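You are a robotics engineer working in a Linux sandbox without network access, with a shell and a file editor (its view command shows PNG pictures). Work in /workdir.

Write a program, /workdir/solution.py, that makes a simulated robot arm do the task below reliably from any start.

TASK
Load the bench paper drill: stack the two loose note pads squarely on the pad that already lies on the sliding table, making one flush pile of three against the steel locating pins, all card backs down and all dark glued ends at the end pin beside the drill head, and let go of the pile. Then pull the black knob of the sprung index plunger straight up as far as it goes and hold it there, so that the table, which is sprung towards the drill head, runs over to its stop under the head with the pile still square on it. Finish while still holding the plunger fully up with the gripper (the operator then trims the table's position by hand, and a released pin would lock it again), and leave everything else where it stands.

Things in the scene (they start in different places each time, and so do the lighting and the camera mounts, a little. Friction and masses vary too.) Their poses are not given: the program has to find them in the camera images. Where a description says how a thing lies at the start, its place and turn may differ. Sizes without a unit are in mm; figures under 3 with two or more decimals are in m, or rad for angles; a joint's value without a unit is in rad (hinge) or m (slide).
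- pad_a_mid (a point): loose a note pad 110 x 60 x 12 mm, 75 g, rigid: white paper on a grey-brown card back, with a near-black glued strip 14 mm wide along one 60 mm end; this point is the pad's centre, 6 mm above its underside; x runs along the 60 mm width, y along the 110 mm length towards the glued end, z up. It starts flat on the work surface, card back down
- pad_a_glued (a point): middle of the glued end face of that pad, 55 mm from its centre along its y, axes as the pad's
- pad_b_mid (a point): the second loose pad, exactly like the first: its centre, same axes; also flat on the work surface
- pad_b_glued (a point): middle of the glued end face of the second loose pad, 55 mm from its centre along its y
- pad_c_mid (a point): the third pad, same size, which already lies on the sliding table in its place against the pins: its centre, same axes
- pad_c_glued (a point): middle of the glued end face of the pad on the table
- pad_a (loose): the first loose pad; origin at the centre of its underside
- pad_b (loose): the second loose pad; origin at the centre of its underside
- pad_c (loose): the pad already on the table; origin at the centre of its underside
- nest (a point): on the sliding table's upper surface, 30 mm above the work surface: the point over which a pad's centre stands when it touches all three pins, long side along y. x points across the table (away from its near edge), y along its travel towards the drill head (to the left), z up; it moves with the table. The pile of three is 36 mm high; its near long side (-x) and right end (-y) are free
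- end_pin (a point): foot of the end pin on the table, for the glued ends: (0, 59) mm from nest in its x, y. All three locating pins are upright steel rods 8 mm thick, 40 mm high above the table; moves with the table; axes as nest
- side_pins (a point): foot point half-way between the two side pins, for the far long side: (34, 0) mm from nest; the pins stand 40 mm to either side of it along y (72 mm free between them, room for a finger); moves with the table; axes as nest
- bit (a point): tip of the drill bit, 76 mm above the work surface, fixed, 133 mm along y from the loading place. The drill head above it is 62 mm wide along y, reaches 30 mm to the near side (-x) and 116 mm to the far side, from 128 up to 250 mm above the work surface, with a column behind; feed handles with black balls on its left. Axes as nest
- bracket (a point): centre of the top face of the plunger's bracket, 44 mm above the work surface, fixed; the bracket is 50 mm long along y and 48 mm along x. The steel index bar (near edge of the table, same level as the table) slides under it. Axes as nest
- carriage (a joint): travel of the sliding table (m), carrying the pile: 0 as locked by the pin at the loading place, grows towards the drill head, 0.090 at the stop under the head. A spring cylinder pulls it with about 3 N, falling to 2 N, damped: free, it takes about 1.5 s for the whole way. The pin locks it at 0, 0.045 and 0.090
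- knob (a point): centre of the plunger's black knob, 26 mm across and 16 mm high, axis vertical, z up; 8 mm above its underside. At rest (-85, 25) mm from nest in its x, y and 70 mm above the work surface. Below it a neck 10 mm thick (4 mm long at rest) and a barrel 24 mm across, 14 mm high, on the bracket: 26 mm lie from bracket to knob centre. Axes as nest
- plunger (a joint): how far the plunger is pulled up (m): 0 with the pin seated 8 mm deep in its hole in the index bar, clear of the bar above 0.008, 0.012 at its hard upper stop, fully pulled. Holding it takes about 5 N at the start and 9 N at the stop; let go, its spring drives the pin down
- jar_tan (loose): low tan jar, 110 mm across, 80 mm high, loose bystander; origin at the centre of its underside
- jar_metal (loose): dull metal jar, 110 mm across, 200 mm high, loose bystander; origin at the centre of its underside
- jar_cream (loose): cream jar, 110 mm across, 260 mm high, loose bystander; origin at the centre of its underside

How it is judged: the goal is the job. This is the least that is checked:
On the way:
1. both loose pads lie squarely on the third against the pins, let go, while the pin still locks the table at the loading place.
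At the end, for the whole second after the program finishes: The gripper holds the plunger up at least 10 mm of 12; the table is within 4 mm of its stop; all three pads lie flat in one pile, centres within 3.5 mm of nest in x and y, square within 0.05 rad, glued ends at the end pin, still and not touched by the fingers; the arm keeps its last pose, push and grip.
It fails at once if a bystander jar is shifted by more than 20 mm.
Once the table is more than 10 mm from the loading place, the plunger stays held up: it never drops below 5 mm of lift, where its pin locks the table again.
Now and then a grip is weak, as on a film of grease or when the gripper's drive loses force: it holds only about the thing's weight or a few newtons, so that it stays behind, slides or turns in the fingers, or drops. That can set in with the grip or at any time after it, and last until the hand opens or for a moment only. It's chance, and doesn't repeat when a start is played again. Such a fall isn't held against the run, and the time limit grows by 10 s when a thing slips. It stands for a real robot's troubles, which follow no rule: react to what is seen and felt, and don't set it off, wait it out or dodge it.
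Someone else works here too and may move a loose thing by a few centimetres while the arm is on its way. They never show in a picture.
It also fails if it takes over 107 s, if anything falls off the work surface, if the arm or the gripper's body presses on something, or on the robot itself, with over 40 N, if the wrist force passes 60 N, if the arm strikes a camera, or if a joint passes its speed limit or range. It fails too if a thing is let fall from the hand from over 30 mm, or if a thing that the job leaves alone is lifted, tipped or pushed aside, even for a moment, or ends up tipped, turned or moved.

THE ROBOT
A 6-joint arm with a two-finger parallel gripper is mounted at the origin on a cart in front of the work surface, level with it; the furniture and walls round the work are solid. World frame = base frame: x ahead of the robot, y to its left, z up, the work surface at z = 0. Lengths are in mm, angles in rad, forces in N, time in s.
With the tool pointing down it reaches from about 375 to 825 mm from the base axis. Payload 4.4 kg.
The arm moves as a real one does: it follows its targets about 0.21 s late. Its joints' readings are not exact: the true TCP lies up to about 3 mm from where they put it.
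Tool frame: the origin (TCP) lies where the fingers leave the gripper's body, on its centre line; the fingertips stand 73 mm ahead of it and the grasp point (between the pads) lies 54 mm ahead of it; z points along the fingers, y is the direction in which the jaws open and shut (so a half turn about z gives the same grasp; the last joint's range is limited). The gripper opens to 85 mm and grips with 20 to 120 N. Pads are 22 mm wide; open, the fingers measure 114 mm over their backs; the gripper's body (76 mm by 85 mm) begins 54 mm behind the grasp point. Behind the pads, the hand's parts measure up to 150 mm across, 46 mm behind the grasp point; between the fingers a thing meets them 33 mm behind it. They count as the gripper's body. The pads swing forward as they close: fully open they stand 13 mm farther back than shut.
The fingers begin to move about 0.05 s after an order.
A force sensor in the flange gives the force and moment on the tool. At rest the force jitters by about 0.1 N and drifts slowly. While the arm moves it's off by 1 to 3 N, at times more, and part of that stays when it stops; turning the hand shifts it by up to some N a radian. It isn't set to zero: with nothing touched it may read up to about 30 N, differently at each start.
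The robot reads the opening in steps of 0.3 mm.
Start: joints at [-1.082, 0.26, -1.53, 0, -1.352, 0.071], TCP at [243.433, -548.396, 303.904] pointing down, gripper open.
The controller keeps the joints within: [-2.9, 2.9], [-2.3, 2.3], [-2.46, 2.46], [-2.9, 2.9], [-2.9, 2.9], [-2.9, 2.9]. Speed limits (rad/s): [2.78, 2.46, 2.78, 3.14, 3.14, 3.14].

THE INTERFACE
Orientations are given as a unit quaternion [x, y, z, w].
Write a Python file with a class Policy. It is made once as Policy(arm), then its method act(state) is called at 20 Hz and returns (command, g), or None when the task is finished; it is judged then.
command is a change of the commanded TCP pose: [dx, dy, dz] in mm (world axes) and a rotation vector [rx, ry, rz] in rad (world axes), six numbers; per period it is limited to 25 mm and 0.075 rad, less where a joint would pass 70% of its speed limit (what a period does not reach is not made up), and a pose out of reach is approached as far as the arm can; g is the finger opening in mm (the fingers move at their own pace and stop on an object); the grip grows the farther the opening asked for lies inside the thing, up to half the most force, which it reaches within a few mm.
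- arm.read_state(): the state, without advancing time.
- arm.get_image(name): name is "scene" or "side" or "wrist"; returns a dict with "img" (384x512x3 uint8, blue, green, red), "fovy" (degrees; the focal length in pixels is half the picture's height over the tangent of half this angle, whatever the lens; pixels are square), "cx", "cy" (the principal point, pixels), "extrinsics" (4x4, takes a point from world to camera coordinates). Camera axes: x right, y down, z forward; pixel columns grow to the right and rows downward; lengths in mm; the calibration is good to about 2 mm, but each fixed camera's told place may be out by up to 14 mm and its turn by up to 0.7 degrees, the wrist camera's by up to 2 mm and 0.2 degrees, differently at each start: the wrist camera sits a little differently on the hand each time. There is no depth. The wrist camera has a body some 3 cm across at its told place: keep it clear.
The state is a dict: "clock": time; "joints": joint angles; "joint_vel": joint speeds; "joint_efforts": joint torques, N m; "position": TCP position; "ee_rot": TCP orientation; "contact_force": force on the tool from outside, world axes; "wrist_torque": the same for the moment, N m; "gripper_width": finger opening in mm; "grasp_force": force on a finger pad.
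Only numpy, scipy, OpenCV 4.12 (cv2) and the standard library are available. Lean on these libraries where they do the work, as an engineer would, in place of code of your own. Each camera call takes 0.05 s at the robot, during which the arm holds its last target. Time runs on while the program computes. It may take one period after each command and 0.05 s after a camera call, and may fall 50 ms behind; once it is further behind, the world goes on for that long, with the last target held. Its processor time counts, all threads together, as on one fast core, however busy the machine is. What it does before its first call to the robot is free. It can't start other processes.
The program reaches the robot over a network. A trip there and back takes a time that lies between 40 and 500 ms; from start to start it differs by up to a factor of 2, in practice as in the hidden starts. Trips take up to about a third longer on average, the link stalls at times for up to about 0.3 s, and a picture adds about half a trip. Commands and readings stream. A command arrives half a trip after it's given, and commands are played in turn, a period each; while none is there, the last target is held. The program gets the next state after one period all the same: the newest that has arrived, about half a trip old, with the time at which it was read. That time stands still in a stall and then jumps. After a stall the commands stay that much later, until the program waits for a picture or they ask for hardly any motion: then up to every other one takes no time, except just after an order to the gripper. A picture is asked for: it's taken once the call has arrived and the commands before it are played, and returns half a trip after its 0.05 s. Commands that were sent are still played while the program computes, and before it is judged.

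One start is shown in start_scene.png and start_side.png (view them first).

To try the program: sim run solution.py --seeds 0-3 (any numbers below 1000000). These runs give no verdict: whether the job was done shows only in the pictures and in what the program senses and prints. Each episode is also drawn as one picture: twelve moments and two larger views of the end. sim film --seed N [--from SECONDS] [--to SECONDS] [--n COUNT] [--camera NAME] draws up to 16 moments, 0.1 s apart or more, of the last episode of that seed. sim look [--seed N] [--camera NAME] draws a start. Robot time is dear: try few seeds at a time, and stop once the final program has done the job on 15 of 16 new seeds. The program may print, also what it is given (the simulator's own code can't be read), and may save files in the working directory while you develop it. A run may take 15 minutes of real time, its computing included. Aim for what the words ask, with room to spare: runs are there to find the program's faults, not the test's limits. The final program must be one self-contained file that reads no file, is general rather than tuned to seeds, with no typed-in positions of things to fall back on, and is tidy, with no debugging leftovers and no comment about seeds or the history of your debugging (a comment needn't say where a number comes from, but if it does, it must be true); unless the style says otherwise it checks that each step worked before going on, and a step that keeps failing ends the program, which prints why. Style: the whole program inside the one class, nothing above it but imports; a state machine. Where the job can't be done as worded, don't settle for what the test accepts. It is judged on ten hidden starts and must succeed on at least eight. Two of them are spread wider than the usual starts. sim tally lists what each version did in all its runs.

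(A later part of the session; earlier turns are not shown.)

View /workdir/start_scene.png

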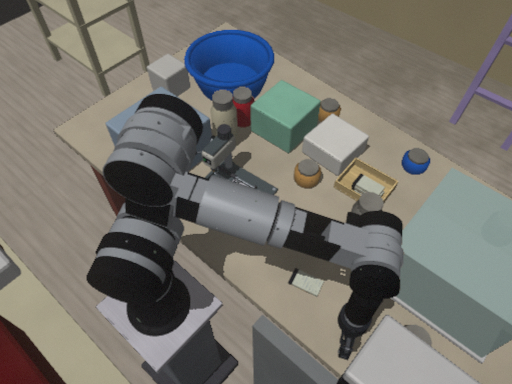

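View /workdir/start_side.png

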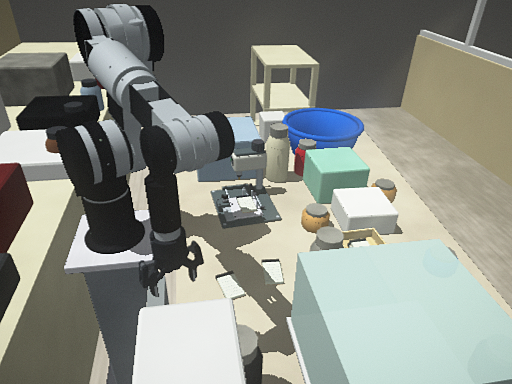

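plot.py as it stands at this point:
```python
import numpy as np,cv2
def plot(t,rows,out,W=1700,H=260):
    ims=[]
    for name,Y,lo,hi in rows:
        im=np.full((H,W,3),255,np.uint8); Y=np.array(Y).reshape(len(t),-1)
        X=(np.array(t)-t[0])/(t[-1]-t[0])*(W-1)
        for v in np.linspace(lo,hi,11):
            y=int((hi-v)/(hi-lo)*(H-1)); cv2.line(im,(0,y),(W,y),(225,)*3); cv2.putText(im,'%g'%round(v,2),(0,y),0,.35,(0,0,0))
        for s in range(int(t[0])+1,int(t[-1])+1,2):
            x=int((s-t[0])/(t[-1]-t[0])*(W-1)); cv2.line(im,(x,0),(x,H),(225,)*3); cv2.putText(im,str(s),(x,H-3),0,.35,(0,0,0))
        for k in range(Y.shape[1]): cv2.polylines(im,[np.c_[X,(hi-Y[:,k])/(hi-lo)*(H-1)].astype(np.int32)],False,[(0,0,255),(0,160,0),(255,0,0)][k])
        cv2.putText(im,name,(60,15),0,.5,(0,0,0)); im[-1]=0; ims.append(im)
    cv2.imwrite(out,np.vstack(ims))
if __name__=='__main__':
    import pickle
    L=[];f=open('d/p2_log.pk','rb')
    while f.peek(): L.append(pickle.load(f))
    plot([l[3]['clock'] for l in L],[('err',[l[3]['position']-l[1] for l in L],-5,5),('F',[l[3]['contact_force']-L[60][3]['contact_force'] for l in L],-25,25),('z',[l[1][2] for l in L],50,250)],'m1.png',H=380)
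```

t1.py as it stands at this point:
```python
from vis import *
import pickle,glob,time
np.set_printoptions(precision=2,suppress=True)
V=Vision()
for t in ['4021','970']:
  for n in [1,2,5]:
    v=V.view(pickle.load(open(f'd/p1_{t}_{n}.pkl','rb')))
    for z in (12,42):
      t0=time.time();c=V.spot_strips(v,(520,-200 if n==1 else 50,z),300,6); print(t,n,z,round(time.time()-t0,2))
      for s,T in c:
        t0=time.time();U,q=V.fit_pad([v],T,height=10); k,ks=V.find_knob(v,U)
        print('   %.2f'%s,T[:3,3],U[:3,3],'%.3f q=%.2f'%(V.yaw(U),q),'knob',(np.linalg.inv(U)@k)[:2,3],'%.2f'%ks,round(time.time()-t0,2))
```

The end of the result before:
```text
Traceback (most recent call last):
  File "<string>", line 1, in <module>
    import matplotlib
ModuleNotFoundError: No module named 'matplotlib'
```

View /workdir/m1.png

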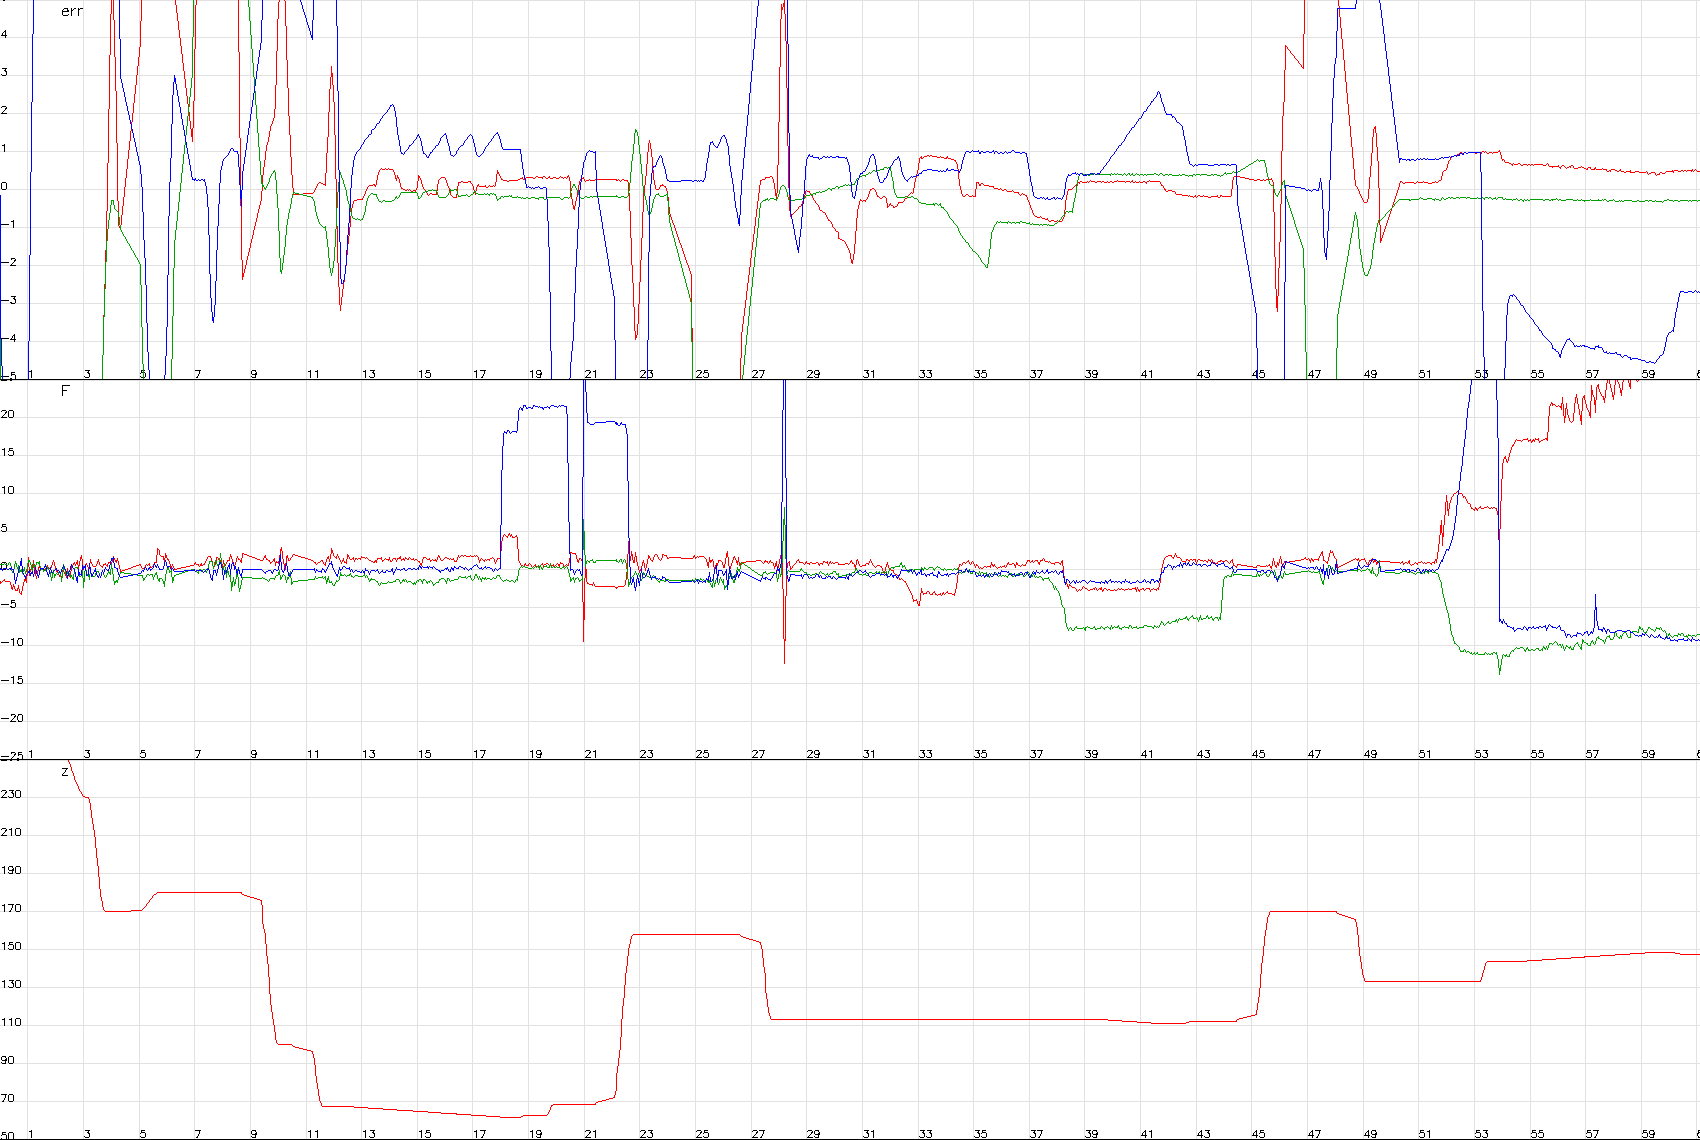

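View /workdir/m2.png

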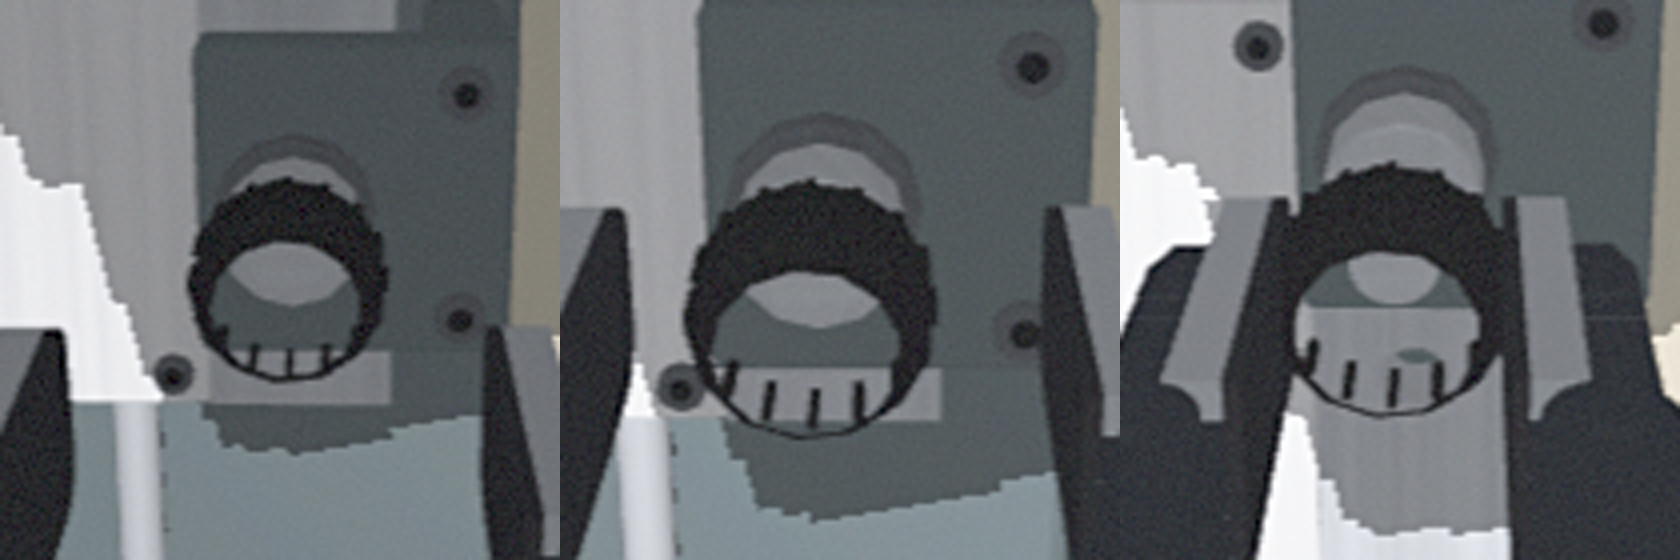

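```bash
cd /workdir; cat > solution.py <<'E'
import cv2
import numpy as np
from scipy.ndimage import gaussian_filter1d
from scipy.optimize import least_squares
from scipy.spatial.transform import Rotation


class Policy:
    """Stacks two note pads on the paper drill's table, then holds the index plunger up.

    A state machine: each state is a generator that yields one hand pose per period and
    returns the next state, or None to finish.

        survey > measure_nest > (approach > grip > carry > seat > inspect) twice
               > grip_knob > pull > watch_table
        after a slip: put_back > search, or search alone, then approach again

    Poses are 4x4 matrices in mm. A pad's frame has the task's axes and lies in the middle of
    its top face. The hand's frame lies at the TCP with the axes of a pad held in it: x along
    the jaws' travel, z up, the camera on the -y side and so away from the drill head.
    """

    PERIOD = 0.05
    TOOL_IN_HAND = np.array([[0, -1, 0], [-1, 0, 0], [0, 0, -1]], float)
    WRIST_RANGE = 2.8
    REACH = (300.0, 825.0)
    SURVEY_HEIGHT = 420.0
    SURVEY_STOPS = ((520, -310), (520, -20), (600, -170), (430, -170), (620, 70), (440, 90))

    PAD_W, PAD_L, PAD_H, STRIP = 60.0, 110.0, 12.0, 14.0
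    TABLE_HEIGHT, TABLE_TRAVEL = 30.0, 90.0
    PINS, PIN_RADIUS, PIN_HEIGHT = ((0, 59), (34, -40), (34, 40)), 4.0, 40.0
    KNOB, KNOB_RADIUS, KNOB_HEIGHT, STROKE = (-85.0, 25.0, 40.0), 13.0, 16.0, 12.0

    # Heights of the TCP: over a pad's top face, over the knob's centre, over the work surface.
    PAD_HOVER, PAD_NEAR, PAD_GRASP = 150.0, 82.0, 58.0
    KNOB_HOVER, KNOB_GRASP = 102.0, 63.0
    TRAVEL_HEIGHT = 162.0

    # Finger openings; the grip grows with how far an opening lies inside the thing.
    WIDE, PAD_CLEAR, PAD_LIGHT, PAD_FIRM = 85.0, 72.0, 58.0, 54.0
    KNOB_CLEAR, KNOB_LIGHT, KNOB_FIRM = 45.0, 24.5, 20.0

    GOOD_FIT = 0.75  # share of a pad's outline that must lie on edges in the picture
    GOOD_KNOB = 0.55  # correlation with the knob's expected silhouette
    MAX_SETBACKS = 4

    def __init__(self, arm):
        self.arm = arm
        self.state = None  # newest reading
        self.target = None  # commanded hand pose
        self.opening = self.WIDE
        self.force_zero = np.zeros(3)
        self.nest = None
        self.loose = []  # pads still to be stacked, the current one first
        self.layers = 1  # pads in the finished part of the pile
        self.held = None  # pose of the gripped pad in the hand
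        self.jaw_middle = 0.0  # where the wrist camera sees the jaws' middle, along hand x
        self.knob_rest = None  # height of the hand when it took the knob
        self.setbacks = {}
        self.machine = self.run()

    def act(self, state):
        self.state = state
        if self.target is None:
            self.target = self.hand()
        goal = next(self.machine, None)
        if goal is None:
            return None
        shift = goal[:3, 3] - self.target[:3, 3]
        turn = Rotation.from_matrix(goal[:3, :3] @ self.target[:3, :3].T).as_rotvec()
        self.target = goal
        return np.r_[shift, turn], self.opening

    def run(self):
        step = self.survey
        while step is not None:
            step = yield from step()

    def setback(self, why, remedy):
        """The state that deals with a failed step, or None if that step keeps failing."""
        self.setbacks[why] = self.setbacks.get(why, 0) + 1
        if self.setbacks[why] >= self.MAX_SETBACKS:
            return self.give_up(f"{why}, {self.MAX_SETBACKS} times")
        print(f"{self.state['clock']:.1f} s: {why}; trying again")
        return remedy

    @staticmethod
    def give_up(why):
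        print(f"Giving up: {why}")

    # ------------------------------------------------------------------ states

    def survey(self):
        """Scan the bench from above until the nest and both loose pads have been seen."""
        pads, nest = [], None
        for stop in self.SURVEY_STOPS:
            yield from self.move(self.frame(*stop, self.SURVEY_HEIGHT))
            view = yield from self.look()
            for pad in self.find_pads(view, (*stop, self.PAD_H), 300):
                if self.in_reach(pad) and all(self.apart(pad, p) > 50 for p in pads):
                    pads.append(pad)
            for pad in self.find_pads(view, (*stop, self.TABLE_HEIGHT + self.PAD_H), 300):
                under = pad @ self.frame(z=-self.PAD_H)
                if self.in_reach(pad) and self.find_knob(view, under) is not None:
                    nest = under
                    break
            if nest is not None:
                self.loose = [p for p in pads if self.apart(p, nest) > self.PAD_L]
                if len(self.loose) >= 2:
                    self.loose.sort(key=lambda p: self.apart(p, nest))
                    self.nest = self.level(nest)
                    return self.measure_nest
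        return self.setback("the drill's table and two loose pads were not found", self.survey)

    def measure_nest(self):
        """Take the nest's pose from a close view of the pad that lies in it."""
        yield from self.move(self.pile_top(1) @ self.frame(z=self.PAD_HOVER))
        view = yield from self.look()
        pad = self.find_again(view, self.pile_top(1), 20)
        if pad is None:
            return self.setback("the pad on the table was not recognised", self.survey)
        self.nest = self.level(pad) @ self.frame(z=-self.PAD_H)
        return self.approach

    def approach(self):
        """Bring the open fingers just above the pad, following it if it has been moved."""
        pad = self.loose[0]
        if abs(self.wrist_angle(pad)) > self.WRIST_RANGE:
            return self.give_up("a pad lies turned beyond the wrist's range")
        self.opening = self.WIDE
        yield from self.travel(pad @ self.frame(z=self.PAD_HOVER))
        view = yield from self.look()
        pad = self.find_again(view, pad, 80)
        if pad is None:
            return self.setback("the pad is not where it was seen", self.search)
        self.loose[0] = pad
        self.opening = self.PAD_CLEAR
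        yield from self.move(pad @ self.frame(z=self.PAD_NEAR))
        view = yield from self.look()
        pad = self.find_again(view, pad, 8)
        if pad is None or self.apart(pad, self.loose[0]) > 4:
            return self.setback("the pad has been moved", self.approach)
        self.loose[0] = pad
        return self.grip

    def grip(self):
        """Take the pad by its long sides and lift it a little to see that it comes along."""
        grasp = self.loose[0] @ self.frame(-self.jaw_middle, 0, self.PAD_GRASP)
        yield from self.move(grasp, gentle=True)
        yield from self.wait(0.25)
        # Closing fingers also press downwards, so the full grip waits until the pad is off.
        yield from self.set_fingers(self.PAD_LIGHT, 0.4)
        yield from self.wait(0.2)
        yield from self.move(self.raised(self.target, 20), opening=self.PAD_FIRM)
        view = yield from self.look()
        self.held = self.frame(self.jaw_middle, 0, -self.PAD_GRASP)
        held = self.find_held(view)
        if held is None or self.tilt(held) > 0.05 or held[2, 3] < self.held[2, 3] - 3:
            yield from self.move(self.raised(grasp, 10), gentle=True)
            yield from self.set_fingers(self.PAD_CLEAR, 0.3)
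            return self.setback("the pad slipped as it was lifted", self.approach)
        self.held, self.jaw_middle = held, held[0, 3]
        return self.carry

    def carry(self):
        """Bring the pad over the pile and see how it now sits in the fingers."""
        over = self.level(self.hand_for(-4, -4, 0))
        over[2, 3] = self.TRAVEL_HEIGHT
        for pose in self.travel(over):
            if self.fingers_empty():
                break
            yield pose
        view = yield from self.look()
        if self.fingers_empty():
            return self.setback("the pad fell out of the fingers", self.search)
        held = self.find_held(view)
        if held is None or self.tilt(held) > 0.2:
            return self.setback("the pad turned in the fingers", self.put_back)
        self.held = held
        return self.seat

    def seat(self):
        """Lower the pad beside the pins, slide it up against them, set it down, let go."""
        clear = self.hand_for(-4, -4, 4)
        if self.apart(clear, self.target) > 1:
            yield from self.move(self.raised(clear, self.target[2, 3] - clear[2, 3]))
        yield from self.move(clear, gentle=True)
        yield from self.move(self.hand_for(-2, -2, 2), gentle=True)
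        yield from self.zero_force()
        touching = np.zeros(2, bool)
        for _ in self.periods(6):
            gap, push = self.seating()
            touching |= ((push[:2] > 2.5) & (gap[:2] < 1)) | (push[:2] > 10) | (gap[:2] < -2)
            if touching.all() or push[2] > 20 or self.fingers_empty():
                break
            sink = 1.0 if gap[2] > 2 and push[2] < 3 else 0.0
            yield self.creep(np.r_[1.5 * ~touching, -sink])
        for _ in self.periods(6):
            gap, push = self.seating()
            if push[2] > (4 if gap[2] < 1 else 10) or gap[2] < 0.3 or self.fingers_empty():
                break
            yield self.creep([0, 0, -1.2])
        yield from self.wait(0.2)
        yield from self.set_fingers(self.PAD_CLEAR, 0.6)
        yield from self.move(self.raised(self.target, 25), gentle=True)
        return self.inspect

    def inspect(self):
        """Check that the pad just let go lies flat and square on the pile."""
        top = self.pile_top(self.layers + 1)
        yield from self.move(top @ self.frame(z=self.PAD_HOVER - self.PAD_H))
        view = yield from self.look()
        pad = self.find_again(view, top, 20)
        if pad is None or not self.is_square(pad, top):
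            return self.setback("the pad does not lie square on the pile", self.search)
        return self.next_job()

    def next_job(self):
        self.layers += 1
        self.loose.pop(0)
        return self.approach if self.layers < 3 else self.grip_knob

    def put_back(self):
        """Return a badly held pad to where it was taken from."""
        above = self.level(self.loose[0]) @ self.frame(z=self.PAD_GRASP + 25)
        yield from self.travel(self.raised(above, 35))
        yield from self.move(above, gentle=True)
        yield from self.set_fingers(self.PAD_CLEAR, 0.5)
        return self.search

    def search(self):
        return self.give_up("lost")
        yield

    def grip_knob(self):
        """Centre the fingers on the knob and close them."""
        self.opening = self.KNOB_CLEAR
        yield from self.travel(self.raised(self.nest @ self.frame(*self.KNOB), self.KNOB_HOVER))
        view = yield from self.look()
        knob = self.find_knob(view, self.nest)
        if knob is None:
            return self.setback("the knob was not recognised", self.grip_knob)
        yield from self.move(knob @ self.frame(-self.jaw_middle, 0, self.KNOB_GRASP), gentle=True)
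        yield from self.set_fingers(2 * self.KNOB_RADIUS + 6, 0.5)
        yield from self.zero_force()
        yield from self.set_fingers(self.KNOB_LIGHT, 0.5)
        for _ in self.periods(1.5):
            if self.state["grasp_force"] > 5:
                break
            yield self.target
        self.knob_rest = self.hand()[2, 3]
        return self.pull

    def pull(self):
        """Raise the knob until its hard stop is felt, giving way to sideways forces."""
        self.opening = self.KNOB_FIRM
        for _ in self.periods(12):
            lift = self.hand()[2, 3] - self.knob_rest
            force = self.force()
            if self.plunger_at_stop():
                return self.watch_table
            if -force[2] > 35 or lift > self.STROKE + 4 or (lift > 4 and -force[2] < 2.5):
                break
            speed = 8.0 if self.target[2, 3] - self.knob_rest < self.STROKE - 1 else 1.5
            side_load = force[:2] - np.clip(force[:2], -3, 3)
            yield self.creep(np.r_[np.clip(0.1 * side_load, -1.5, 1.5), speed])
        yield from self.set_fingers(self.KNOB_CLEAR, 0.3)
        return self.setback("the plunger did not come up to its stop", self.grip_knob)

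    def watch_table(self):
        """Keep the plunger up until the pile is seen under the drill head."""
        end = self.pile_top(3) @ self.frame(y=self.TABLE_TRAVEL)
        for _ in range(4):
            view = yield from self.look()
            if not self.plunger_at_stop(slack=2):
                return self.setback("the pull on the knob eased", self.pull)
            pad, support = self.fit_pad([view], end, height=0.3)
            if support > self.GOOD_FIT and self.apart(pad, end) < 3:
                print("Done: the pile is under the drill head and the plunger is held at its stop")
                return None
        return self.give_up("the pile was not seen to arrive square under the drill head")

    # ------------------------------------------------------------------ sensing

    def hand(self):
        pose = self.frame(*self.state["position"])
        pose[:3, :3] = Rotation.from_quat(self.state["ee_rot"]).as_matrix() @ self.TOOL_IN_HAND.T
        return pose

    def zero_force(self):
        readings = []
        for _ in self.periods(0.3):
            yield self.target
            readings.append(self.state["contact_force"])
        self.force_zero = np.median(readings, axis=0)

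    def force(self):
        """Force on the hand since the sensor was last zeroed, in the nest's axes."""
        return (self.state["contact_force"] - self.force_zero) @ self.nest[:3, :3]

    def fingers_empty(self):
        return self.state["gripper_width"] < self.PAD_FIRM + 1.5

    def seating(self):
        """Gaps left, and forces pressed, towards the side pins, the end pin and the pile."""
        inwards = np.array([1, 1, -1])
        offset = np.linalg.solve(self.pile_top(self.layers + 1), self.hand() @ self.held)[:3, 3]
        return -offset * inwards, -self.force() * inwards

    def plunger_at_stop(self, slack=0.0):
        """True if the knob is up and pulled clearly harder than its spring's 9 N."""
        lift = self.hand()[2, 3] - self.knob_rest
        return lift > self.STROKE - 1 and -self.force()[2] > 14 - slack

    def is_square(self, pad, place):
        offset = np.linalg.solve(place, pad)
        return (np.abs(offset[:2, 3]).max() < 2 and abs(offset[2, 3]) < 4
                and abs(self.yaw(offset)) < 0.025 and self.tilt(offset) < 0.05)

    def look(self):
        """Let the arm come to rest, then take a wrist picture with its 3x4 projection."""
        yield from self.wait(0.35)
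        shot = self.arm.get_image("wrist")
        self.state = self.arm.read_state()
        colour = shot["img"].astype(np.float32)
        focal = len(colour) / 2 / np.tan(np.radians(shot["fovy"]) / 2)
        intrinsics = np.array([[focal, 0, shot["cx"]], [0, focal, shot["cy"]], [0, 0, 1]])
        extrinsics = np.array(shot["extrinsics"])
        return {"colour": colour, "log": np.log(colour.mean(2) + 8), "hand": self.hand(),
                "opening": self.state["gripper_width"],
                "projection": intrinsics @ extrinsics[:3], "eye": np.linalg.inv(extrinsics)[:, 3]}

    # ------------------------------------------------------------------ motion

    def periods(self, seconds):
        return range(max(1, round(seconds / self.PERIOD)))

    def wait(self, seconds):
        for _ in self.periods(seconds):
            yield self.target

    def set_fingers(self, opening, seconds):
        for self.opening in np.linspace(self.opening, opening, len(self.periods(seconds)) + 1)[1:]:
            yield self.target

    def creep(self, velocity):
        """The next hand pose at a velocity given in mm/s along the nest's axes."""
        return self.frame(*self.nest[:3, :3] @ velocity * self.PERIOD) @ self.target

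    def move(self, goal, gentle=False, opening=None):
        """Straight minimum-jerk move; a gentle one is slow enough not to swing or overshoot."""
        start = np.r_[self.coordinates(self.target), self.opening]
        change = np.r_[self.coordinates(goal), opening or self.opening] - start
        length, angle = np.linalg.norm(change[:3]), np.linalg.norm(change[3:6])
        seconds = max(length / 220, angle / 0.7, np.sqrt(length) * (0.22 if gentle else 0.1), 0.3)
        for t in np.linspace(0, 1, len(self.periods(seconds)) + 1)[1:]:
            *pose, self.opening = start + change * t ** 3 * (10 - 15 * t + 6 * t * t)
            yield self.frame(*pose)

    def travel(self, goal):
        """Move to a goal, going over the pins and the knob if it is some way off."""
        if self.apart(goal, self.target) > 30:
            for pose in (self.target, goal):
                if pose[2, 3] < self.TRAVEL_HEIGHT - 2:
                    yield from self.move(self.raised(pose, self.TRAVEL_HEIGHT - pose[2, 3]))
        yield from self.move(goal)

    # ------------------------------------------------------------------ geometry

    @staticmethod
    def frame(x=0.0, y=0.0, z=0.0, yaw=0.0, roll=0.0, pitch=0.0):
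        """Pose from a place and turns about z, then the new y (roll), then x (pitch)."""
        pose = np.eye(4)
        pose[:3, :3] = Rotation.from_euler("ZYX", [yaw, roll, pitch]).as_matrix()
        pose[:3, 3] = x, y, z
        return pose

    @staticmethod
    def yaw(pose):
        return np.arctan2(pose[1, 0], pose[0, 0])

    @staticmethod
    def tilt(pose):
        return np.arccos(np.clip(pose[2, 2], -1, 1))

    @staticmethod
    def apart(a, b):
        return np.linalg.norm(a[:2, 3] - b[:2, 3])

    def raised(self, pose, height):
        return self.frame(z=height) @ pose

    def level(self, pose):
        return self.frame(*pose[:3, 3], self.yaw(pose))

    def in_reach(self, pose):
        return self.REACH[0] < np.linalg.norm(pose[:2, 3]) < self.REACH[1]

    @staticmethod
    def neutral_yaw(pose):
        """The hand's yaw at this place with the last joint in the middle of its range."""
        return np.arctan2(pose[1, 3], pose[0, 3]) + np.pi / 2

    def wrist_angle(self, pose):
        return (self.neutral_yaw(pose) - self.yaw(pose) + np.pi) % (2 * np.pi) - np.pi

    def coordinates(self, pose):
        """Arguments of frame() for a hand pose, the yaw unwrapped as the last joint needs it."""
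        _, roll, pitch = Rotation.from_matrix(pose[:3, :3]).as_euler("ZYX")
        return np.r_[pose[:3, 3], self.neutral_yaw(pose) - self.wrist_angle(pose), roll, pitch]

    def pile_top(self, layers):
        return self.raised(self.nest, layers * self.PAD_H)

    def hand_for(self, *offset):
        """The hand pose that puts the held pad at an offset from its place on the pile."""
        return self.pile_top(self.layers + 1) @ self.frame(*offset) @ np.linalg.inv(self.held)

    @staticmethod
    def project(projection, points):
        image = points @ projection[:, :3].T + projection[:, 3]
        return image[..., :2] / image[..., 2:]

    # ------------------------------------------------------------------ vision

    def find_pads(self, view, centre, radius):
        """Pads that lie flat at the centre's height and around it, the best fit first."""
        fits = [self.fit_pad([view], guess) for guess in self.spot_strips(view, centre, radius)]
        fits.sort(key=lambda fit: -fit[1])
        return [self.level(pad) for pad, support in fits if support > self.GOOD_FIT]

    def find_again(self, view, pad, radius):
        """A pad that was last seen, or is expected, at the given pose; None if it is not near."""
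        found = self.best_fit([view], [pad, *self.spot_strips(view, pad[:3, 3], radius)])
        return found

    def find_held(self, view):
        """The pose in the hand of the gripped pad, which may have slid or swung; or None."""
        if self.fingers_empty():
            return None
        last = view["hand"] @ self.held
        guesses = [last @ self.frame(z=drop, pitch=pitch)
                   for pitch in (0, -0.08, 0.08, -0.16, 0.16) for drop in (0, -4)]
        pad = self.best_fit([view], guesses, pitch=0.1)
        return None if pad is None else np.linalg.solve(view["hand"], pad)

    def best_fit(self, views, guesses, **slack):
        """The best supported pad fitted from any guess, levelled if nearly level; or None."""
        best, best_support = None, self.GOOD_FIT
        for guess in guesses:
            pad, support = self.fit_pad(views, guess, **slack)
            if support > best_support:
                best, best_support = pad, support
            if support > 0.97:
                break
        if best is not None and self.tilt(best) < 0.025:
            best = self.level(self.fit_pad(views, self.level(best))[0])
        return best

    def plan_view(self, view, plane, half, step):
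        """Log brightness resampled on a square of a plane, and the homography used."""
        n = int(half / step)
        grid = np.array([[step, 0, -n * step], [0, step, -n * step], [0, 0, 0], [0, 0, 1]])
        homography = view["projection"] @ plane @ grid
        plan = cv2.warpPerspective(view["log"], homography, (2 * n + 1, 2 * n + 1),
                                   flags=cv2.INTER_LINEAR | cv2.WARP_INVERSE_MAP,
                                   borderMode=cv2.BORDER_REPLICATE)
        return plan, homography

    def spot_strips(self, view, centre, radius):
        """Rough pad poses: places where a dark bar of the glued strip's size borders paper."""
        step, found, kept = 2.0, [], []
        for yaw in np.radians(np.arange(0, 360, 5)):
            plane = self.frame(*centre, yaw)
            plan, _ = self.plan_view(view, plane, radius + 70, step)
            score = self.strip_score(plan, step, int(70 / step))
            peaks = (score == cv2.dilate(score, np.ones((15, 15), np.uint8))) & (score > 1.0)
            for cell in np.argwhere(peaks):
                y, x = (cell - len(score) // 2) * step
                found.append((score[tuple(cell)], plane, x, y))
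        for _, plane, x, y in sorted(found, key=lambda f: -f[0]):
            pad = plane @ self.frame(x, y)
            if all(self.apart(pad, other) > 25 for other in kept):
                kept.append(pad)
            if len(kept) > 2 + radius / 40:
                break
        return kept

    @staticmethod
    def strip_score(plan, step, margin):
        """For each cell inside the margin, how well a pad centred there, along y, matches."""
        def at(image, x, y):
            row, column, size = margin + int(y / step), margin + int(x / step), len(plan) - 2 * margin
            return image[row:row + size, column:column + size]

        spot = cv2.blur(plan, (3, 3))
        across = (-24, -12, 12, 24)
        strip = np.array([at(spot, x, 48) for x in across])
        inner = (np.array([at(spot, x, 36) for x in across]) - strip).min(0)
        outer = (np.array([at(spot, x, 62) for x in across]) - strip).mean(0)
        ends = at(spot, -36, 48) - strip[0], at(spot, 36, 48) - strip[-1]
        paper = at(cv2.erode(spot, np.ones((41, 23), np.uint8)), 0, -6) - strip.min(0)
        rim = sum(np.minimum(contrast, 0.7) for contrast in (outer, *ends))
        return (np.minimum(inner, 1.5) + rim - 0.5 * np.ptp(strip, axis=0)) * (paper > 0) * (inner > 0.3)

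    def outline(self, view, pad):
        """Short pieces of a pad's outline: middles, outward normals, whether they bound the strip."""
        w, l, h = self.PAD_W / 2, self.PAD_L / 2, self.PAD_H
        eye = np.linalg.solve(pad, view["eye"])
        pieces = []
        for x in np.linspace(-24, 24, 7):
            pieces += [(x, -l, 0, 0, -1, 0, False), (x, l - self.STRIP, 0, 0, -1, 0, True),
                       (x, l, -h * (eye[1] > l), 0, 1, 0, True)]
        for side in (-1, 1):
            pieces += [(side * w, y, 0, side, 0, 0, False) for y in np.linspace(-49, 35, 11)]
            pieces += [(side * w, y, -h * (side * eye[0] > w), side, 0, 0, True) for y in (45, 47, 49)]
        pieces = np.array(pieces, float)
        pieces = pieces[self.in_sight(view, self.project(view["projection"] @ pad, pieces[:, :3]))]
        return pieces[:, :3], pieces[:, 3:6], pieces[:, 6] > 0

    def in_sight(self, view, pixels):
        """Which pixels lie inside the picture and clear of the fingers in its lower corners."""
        half = view["opening"] / 2 - 3
        tips = self.project(view["projection"] @ view["hand"], np.array([[half, -13, -68], [-half, -13, -68]]))
        (left, right), top = np.sort(tips[:, 0]), tips[:, 1].min()
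        u, v = pixels.T
        rows, columns = view["log"].shape
        inside = (u > 3) & (u < columns - 4) & (v > 3) & (v < rows - 6)
        return inside & ((v < top) | ((u > left) & (u < right)))

    def find_edges(self, view, pad, window):
        """Match each piece of the outline to an edge about `window` mm to either side of it.

        Returns the matched pieces' middles, a pixel on each edge, the edges' unit normals in the
        picture, and the number of pieces looked for.
        """
        middle, normal, on_strip = self.outline(view, pad)
        if not len(middle):
            return middle, np.zeros((0, 2)), np.zeros((0, 2)), 0
        tangent = np.cross(normal, [0, 0, 1])
        across, along = np.linspace(-6.4, 6.4, 65), np.linspace(-3.5, 3.5, 8)
        points = (middle[:, None, None] + normal[:, None, None] * across[:, None, None]
                  + tangent[:, None, None] * along[:, None])
        projection = view["projection"] @ pad
        pixels = self.project(projection, points).astype(np.float32)
        samples = cv2.remap(view["colour"], pixels.reshape(len(middle), -1, 2), None,
                            cv2.INTER_LINEAR, borderMode=cv2.BORDER_REPLICATE)
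        profile = samples.reshape(points.shape).mean(2)
        spacing = np.median(np.linalg.norm(pixels[:, 1, 0] - pixels[:, 0, 0], axis=1))
        slope = gaussian_filter1d(profile, 0.5 / spacing, axis=1, order=1) / spacing
        slope /= profile.mean((1, 2), keepdims=True) + 20
        grey = slope.mean(2)
        tint = np.linalg.norm(slope - grey[..., None], axis=2)
        strength = np.where(on_strip[:, None], grey, np.hypot(grey, tint))
        crest = (strength >= np.roll(strength, 1, 1)) & (strength >= np.roll(strength, -1, 1))
        # Paper edges are faint: capping their strength keeps hard shadows from outbidding them.
        capped = np.clip(strength, 0, np.where(on_strip, 1, 0.1)[:, None])
        merit = (crest & (strength > 0.015)) * np.sqrt(capped) * np.exp(-0.5 * (across / window) ** 2)
        offset = across[merit.argmax(1)]
        matched = (merit.max(1) > 0) & (np.abs(offset) < 2.5 * window)
        edge = (middle + normal * offset[:, None])[matched]
        pixel = self.project(projection, edge)
        square = (self.project(projection, edge + tangent[matched]) - pixel)[:, ::-1] * [1, -1]
        return middle[matched], pixel, square / np.linalg.norm(square, axis=1, keepdims=True), len(middle)

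    def fit_pad(self, views, guess, height=3.0, roll=0.001, pitch=0.001):
        """Fit a pad's outline to the pictures' edges; returns its pose and the share that fits.

        `height`, `roll` and `pitch` say how far the fit may stray from the guess in these.
        """
        slack = np.array([30, 30, height, 1, roll, pitch])

        def misses(change):
            pad = guess @ self.frame(*change)
            return np.concatenate([((self.project(view["projection"] @ pad, middle) - pixel) * normal).sum(1)
                                   for view, (middle, pixel, normal, _) in zip(views, edges)])

        def residuals(change):
            miss = misses(change) / 0.5
            return np.r_[np.sign(miss) * np.sqrt(np.log1p(miss ** 2)), change / slack]

        change = np.zeros(6)
        for window in (2.5, 1.5, 1.0, 0.7):
            edges = [self.find_edges(view, guess @ self.frame(*change), window) for view in views]
            change = least_squares(residuals, change, x_scale=[1, 1, 1, 0.02, 0.02, 0.02], max_nfev=12).x
        sought = max(sum(edge[3] for edge in edges), 25)
        return guess @ self.frame(*change), np.sum(np.abs(misses(change)) < 0.9) / sought

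    def find_knob(self, view, nest):
        """The knob's centre, from its black wall near where the nest puts it; or None."""
        step, radius, half = 0.25, self.KNOB_RADIUS, self.KNOB_HEIGHT / 2
        expected = nest @ self.frame(*self.KNOB)
        plan, homography = self.plan_view(view, expected, 32, step)
        to_plan = np.linalg.solve(homography, view["projection"] @ expected)

        def silhouette(radius, *heights):
            rims = [(radius * np.cos(a), radius * np.sin(a), z)
                    for z in heights for a in np.linspace(0, 2 * np.pi, 40)]
            hull = cv2.convexHull(np.rint(self.project(to_plan, np.array(rims))).astype(np.int32))
            reach = int(7 / step)
            return cv2.fillConvexPoly(np.zeros_like(plan), hull, 1)[reach:-reach, reach:-reach]

        judged = silhouette(radius + 2.5, -half, half) - silhouette(radius - 1, half)
        plan = np.minimum(plan, np.percentile(plan, 2) + 0.7)
        score = cv2.matchTemplate(plan, -silhouette(radius, -half, half), cv2.TM_CCOEFF_NORMED, mask=judged)
        _, best, _, cell = cv2.minMaxLoc(np.nan_to_num(score, posinf=0, neginf=0))
        if best < self.GOOD_KNOB:
            return None
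        return expected @ self.frame(*(np.array(cell) - len(score) // 2) * step)
E
cat > dbg_tail.py <<'E'

import pickle, os
_P=Policy
class Policy(_P):
    def act(s,st):
        if s.target is None:
            np.set_printoptions(precision=2,suppress=True,linewidth=200)
            s.tag='r/%d'%abs(st['contact_force'][0]*1000); os.makedirs(s.tag,exist_ok=True); print('TAG',s.tag); s.n=0; s.lab=''
            for f in os.listdir(s.tag): os.remove(s.tag+'/'+f)
            s.f=open(s.tag+'/log.pk','wb')
        r=_P.act(s,st); pickle.dump((s.lab,s.target[:3,3].copy(),s.opening,st),s.f); s.f.flush(); return r
    def run(s):
        step=s.survey
        while step is not None:
            s.lab=step.__name__; print('%.1f %s'%(s.state['clock'],s.lab),end=' | ')
            step=yield from step()
            if s.lab=='survey' and s.nest is not None: print('nest',s.d(s.nest),[s.d(p) for p in s.loose],end='')
            if s.lab in('grip','carry'): print('held',s.d(s.held),end='')
            if s.lab in('approach','search') and s.loose: print(s.d(s.loose[0]),end='')
            if s.lab in('pull','watch_table'): print('lift %.1f'%(s.hand()[2,3]-s.knob_rest),s.force(),end='')
            print()
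    def d(s,T): return '(%.1f %.1f %.1f; %.3f %.3f %.3f)'%(*T[:3,3],*Rotation.from_matrix(T[:3,:3]).as_euler('ZYX'))
    def look(s,*a,**k):
        v=yield from _P.look(s,*a,**k)
        pickle.dump({k:(x.astype(np.uint8) if k=='colour' else x) for k,x in v.items() if k!='log'}|{'lab':s.lab,'nest':s.nest,'held':s.held,'loose':s.loose,'layers':s.layers},open(f'{s.tag}/{s.n:02d}.pkl','wb')); print('#%d'%s.n,end=' '); s.n+=1
        return v
    def best_fit(s,*a,**k):
        s.sup=[]; r=_P.best_fit(s,*a,**k); print('q%.2f/%d'%(max(s.sup,default=0),len(s.sup)),end=' '); return r
    sup=[]
    def fit_pad(s,v,g,**k):
        r=_P.fit_pad(s,v,g,**k); s.sup.append(r[1])
        if s.lab=='watch_table': print(s.d(np.linalg.solve(s.nest,r[0])),'q%.2f'%r[1],end=' ')
        return r
    def is_square(s,p,q): print('off',s.d(np.linalg.solve(q,p)),end=' '); return _P.is_square(s,p,q)
    def find_knob(s,v,n):
        k=_P.find_knob(s,v,n)
        if k is not None: print('knob',np.linalg.solve(n,k)[:2,3],end=' ')
        return k
    def set_fingers(s,*a):
        if s.lab=='seat': print('gap,push',*s.seating(),end=' ')
        yield from _P.set_fingers(s,*a)
E
cat > go.sh <<'E'
cat solution.py dbg_tail.py > dbg.py; sim run dbg.py --seeds $1 | tee -a runs.log | grep -v drawn
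E
cat > off.py <<'E'
import pickle,glob,time,numpy as np,cv2
from solution import Policy,Rotation
np.set_printoptions(precision=2,suppress=True,linewidth=200)
def d(T): return None if T is None else '(%.1f %.1f %.1f; %.3f %.3f %.3f)'%(*T[:3,3],*Rotation.from_matrix(T[:3,:3]).as_euler('ZYX'))
P=Policy(None)
def old(f):
    im=pickle.load(open(f,'rb'))
    class A:
        get_image=lambda s,n:im
        read_state=lambda s:im['st']
    P.arm=A(); g=P.look()
    try:
        while 1: next(g)
    except StopIteration as e: return e.value
def load(f):
    v=pickle.load(open(f,'rb')); v['colour']=v['colour'].astype(np.float32); v['log']=np.log(v['colour'].mean(2)+8); return v
def log(tag):
    L=[];f=open(f'r/{tag}/log.pk','rb')
    while f.peek(): L.append(pickle.load(f))
    return L
def sheet(fs,n=4,out='m1.png'):
    ims=[cv2.putText(load(f)['colour'].astype(np.uint8),f,(5,15),0,.5,(0,0,255)) for f in fs]
    while len(ims)%n: ims.append(ims[0]*0)
    cv2.imwrite(out,np.vstack([np.hstack(ims[i:i+n]) for i in range(0,len(ims),n)]))
def trace(tag,t0=0,t1=200,out='m2.png'):
    from plot import plot
    L=log(tag);f0=L[100][3]['contact_force'];L=[l for l in L if t0<l[3]['clock']<t1]
    plot([l[3]['clock'] for l in L],[('err',[l[3]['position']-l[1] for l in L],-5,5),('F',[l[3]['contact_force']-f0 for l in L],-25,25),('z',[l[3]['position'][2] for l in L],50,250),('g',[(l[2],l[3]['gripper_width'],l[3]['grasp_force']) for l in L],0,100)],out,H=280)
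E
cat > t2.py <<'E'
from off import *
for t in ['4021','970']:
  for n in [1,2]:
    v=old(f'd/p1_{t}_{n}.pkl')
    for z in (12,42):
        t0=time.time(); ps=P.find_pads(v,(520,-290 if n==1 else 0,z),300); print(t,n,z,round(time.time()-t0,2),[(d(p),P.find_knob(v,P.raised(p,-12)) is not None) for p in ps])
N=P.frame(569.94,-1.35,30.3,-.196)
for n in (1,9,10): print(d(np.linalg.solve(N,P.find_knob(old(f'd/p2_{n}.pkl'),N))))
P.held=P.frame(z=-58)
for n in (4,5,6):
    v=old(f'd/p2_{n}.pkl'); h=P.find_held(v); print(d(h),P.fit_pad([v],v['hand']@P.held)[1],len(P.outline(v,v['hand']@P.held)[0]))
v=old('d/p2_11.pkl'); g=N@P.frame(0,90,24); print(len(P.outline(v,g)[0]))
E
python3 t2.py
```

```text
4021 1 12 0.59 [('(404.6 -218.7 15.4; -0.383 0.000 0.000)', False), ('(611.1 -300.5 14.1; -0.271 0.000 0.000)', False)]
4021 1 42 0.57 [('(572.5 -1.5 43.4; -0.192 0.000 0.000)', True), ('(411.2 -230.4 42.4; -0.379 0.000 0.000)', False), ('(605.2 -304.7 34.0; -0.272 0.000 0.000)', False)]
4021 2 12 0.47 []
4021 2 42 0.41 [('(570.7 -1.1 41.9; -0.195 0.000 0.000)', True)]
970 1 12 0.53 [('(471.7 -174.5 14.0; 0.254 0.000 0.000)', False)]
970 1 42 0.52 [('(622.9 -133.7 38.1; -0.056 0.000 0.000)', False), ('(475.1 -184.3 34.6; 0.255 0.000 0.000)', False)]
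970 2 12 0.56 [('(469.0 -174.1 12.8; 0.249 0.000 0.000)', False), ('(628.7 -118.0 13.5; -0.054 0.000 0.000)', False)]
970 2 42 0.55 [('(619.9 -118.2 41.5; -0.058 0.000 0.000)', False), ('(556.5 78.4 42.5; 0.173 0.000 0.000)', True)]
(-84.2 26.5 40.0; -0.000 0.000 0.000)
(-84.5 26.5 40.0; -0.000 0.000 0.000)
(-84.2 26.7 40.0; -0.000 0.000 0.000)
(-1.0 -1.6 -57.0; 0.001 0.001 0.001) 0.88 22
(-0.9 -1.4 -56.4; -0.001 0.000 0.029) 0.88 22
(-1.2 -2.8 -55.4; -0.001 0.001 0.001) 0.88 22
0
```

```bash
cd /workdir; cat > ed.py <<'E'
import re
class Ed:
    def __init__(s,f='solution.py'): s.f=f; s.s=open(f).read()
    def rep(s,a,b):
        assert s.s.count(a)==1,(s.s.count(a),a); s.s=s.s.replace(a,b)
    def method(s,name,new):
        m=re.search(r'(    @staticmethod\n)?    def %s\(.*?(?=\n\n    (def |@|# ---)|\n\Z)'%name,s.s,re.S); s.s=s.s[:m.start()]+new.strip('\n')+s.s[m.end():]
    def save(s): open(s.f,'w').write(s.s)
E
python3 - <<'E'
from ed import Ed
e=Ed()
e.method('in_sight','''
    def in_sight(self, view, pad, points):
        """Which points of a pad lie inside the picture and are not hidden by the fingers."""
        u, v = self.project(view["projection"] @ pad, points).T
        rows, columns = view["log"].shape
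        inside = (u > 3) & (u < columns - 4) & (v > 3) & (v < rows - 6)
        in_hand = np.linalg.solve(view["hand"], pad)
        eye = np.linalg.solve(view["hand"], view["eye"])[:3]
        x, y, z = np.linspace(points @ in_hand[:3, :3].T + in_hand[:3, 3], eye, 100).T
        outwards = np.abs(x) - view["opening"] / 2
        finger = (outwards > 3) & (outwards < 12) & (np.abs(y) < 12) & (z > -70)
        linkage = (outwards > 3) & (np.abs(x) < 75) & (np.abs(y) < 18) & (z > -35)
        return inside & ~(finger | linkage).any(1)
''')
e.rep('self.in_sight(view, self.project(view["projection"] @ pad, pieces[:, :3]))','self.in_sight(view, pad, pieces[:, :3])')
e.rep('''        capped = np.clip(strength, 0, np.where(on_strip, 1, 0.1)[:, None])
        merit = (crest & (strength > 0.015)) * np.sqrt(capped) * np.exp(-0.5 * (across / window) ** 2)
''','''        merit = np.sqrt(np.clip(strength, 0, np.where(on_strip, 1, 0.1)[:, None]))
        # Where a side face shows, the top edge has the card's edge beyond it and none before it.
        to_eye = np.linalg.solve(pad, view["eye"])[:3] - middle
        face = self.PAD_H * (to_eye * normal).sum(1) / (to_eye[:, 2] + self.PAD_H)
        for i in np.flatnonzero(~on_strip & (face * spacing > 0.4)):
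            nearby = maximum_filter1d(merit[i], 5)
            merit[i] += np.interp(across + face[i], across, nearby) - np.interp(across - face[i], across, nearby)
        merit *= (crest & (strength > 0.015)) * np.exp(-0.5 * (across / window) ** 2)
''')
e.rep('import gaussian_filter1d','import gaussian_filter1d, maximum_filter1d')
e.save()
E
cat >> t2.py <<'E'
p,q=P.fit_pad([v],g,height=.3);print(d(np.linalg.solve(g,p)),q)
for n in (7,8):
    p,q=P.fit_pad([old(f'd/p2_{n}.pkl')],P.raised(N,24));print(d(np.linalg.solve(N,p)),q)
v=old('d/p1_970_1.pkl')
for g in P.spot_strips(v,(520,-290,12),300):
    p,q=P.fit_pad([v],g); print(d(g),d(p),q)
E
python3 t2.py
```

```text
4021 1 12 0.48 [('(404.6 -218.7 15.4; -0.383 0.000 0.000)', False), ('(611.1 -300.5 14.1; -0.271 0.000 0.000)', False)]
4021 1 42 0.46 [('(572.5 -1.5 43.4; -0.192 0.000 0.000)', True), ('(406.8 -224.1 29.2; -0.382 0.000 0.000)', False), ('(605.2 -304.7 34.0; -0.272 0.000 0.000)', False)]
4021 2 12 0.4 []
4021 2 42 0.41 [('(570.7 -1.1 41.9; -0.195 0.000 0.000)', True)]
970 1 12 0.47 [('(471.6 -174.4 13.8; 0.254 0.000 0.000)', False)]
970 1 42 0.45 [('(622.9 -133.7 38.1; -0.057 0.000 0.000)', False), ('(475.1 -184.3 34.6; 0.255 0.000 0.000)', False)]
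970 2 12 0.47 [('(469.0 -174.1 12.8; 0.249 0.000 0.000)', False), ('(628.7 -118.0 13.5; -0.054 0.000 0.000)', False)]
970 2 42 0.47 [('(619.9 -118.2 41.5; -0.058 0.000 0.000)', False), ('(556.5 78.4 42.5; 0.173 0.000 0.000)', True)]
(-84.2 26.5 40.0; -0.000 0.000 0.000)
(-84.5 26.5 40.0; -0.000 0.000 0.000)
(-84.2 26.7 40.0; -0.000 0.000 0.000)
(-1.0 0.2 -56.9; -0.001 0.001 0.001) 0.8809523809523809 42
(-0.8 0.3 -57.1; -0.002 -0.001 0.001) 0.8095238095238095 42
(-1.5 -0.7 -57.6; -0.001 0.001 0.001) 0.7619047619047619 42
7
(-0.0 -0.8 -0.0; 0.000 -0.000 0.000) 0.28
(-0.2 0.7 23.7; 0.001 -0.000 0.000) 1.0
(-0.0 0.8 23.9; 0.002 0.000 0.000) 0.9183673469387755
(633.7 -22.9 12.0; 3.054 0.000 0.000) (636.0 -21.9 12.2; 3.092 0.000 0.000) 0.40816326530612246
(625.3 -118.5 12.0; -0.087 0.000 0.000) (627.5 -118.4 13.6; -0.065 -0.000 0.000) 0.7142857142857143
(471.2 -174.7 12.0; 0.175 0.000 0.000) (471.6 -174.4 13.8; 0.254 0.000 0.000) 1.0
(663.8 -74.6 12.0; -1.484 0.000 0.000) (663.1 -72.4 12.3; -1.548 0.000 0.000) 0.35294117647058826
(454.2 -78.2 12.0; -2.967 0.000 0.000) (453.7 -79.6 13.6; -2.903 0.000 -0.000) 0.2857142857142857
(763.2 -109.0 12.0; 0.785 0.000 0.000) (762.0 -107.3 12.0; 0.816 -0.000 -0.000) 0.2
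(667.1 -31.6 12.0; -1.745 0.000 0.000) (665.7 -35.7 14.3; -1.698 0.000 0.000) 0.5128205128205128
(490.8 41.1 12.0; 0.611 0.000 0.000) (490.4 40.3 12.5; 0.615 -0.000 -0.000) 0.4489795918367347
(787.8 -138.1 12.0; 0.087 0.000 0.000) (788.2 -136.8 11.1; 0.092 -0.000 -0.000) 0.34146341463414637
(432.6 90.7 12.0; 1.047 0.000 0.000) (434.3 92.2 12.8; 1.031 -0.000 -0.000) 0.38235294117647056
```

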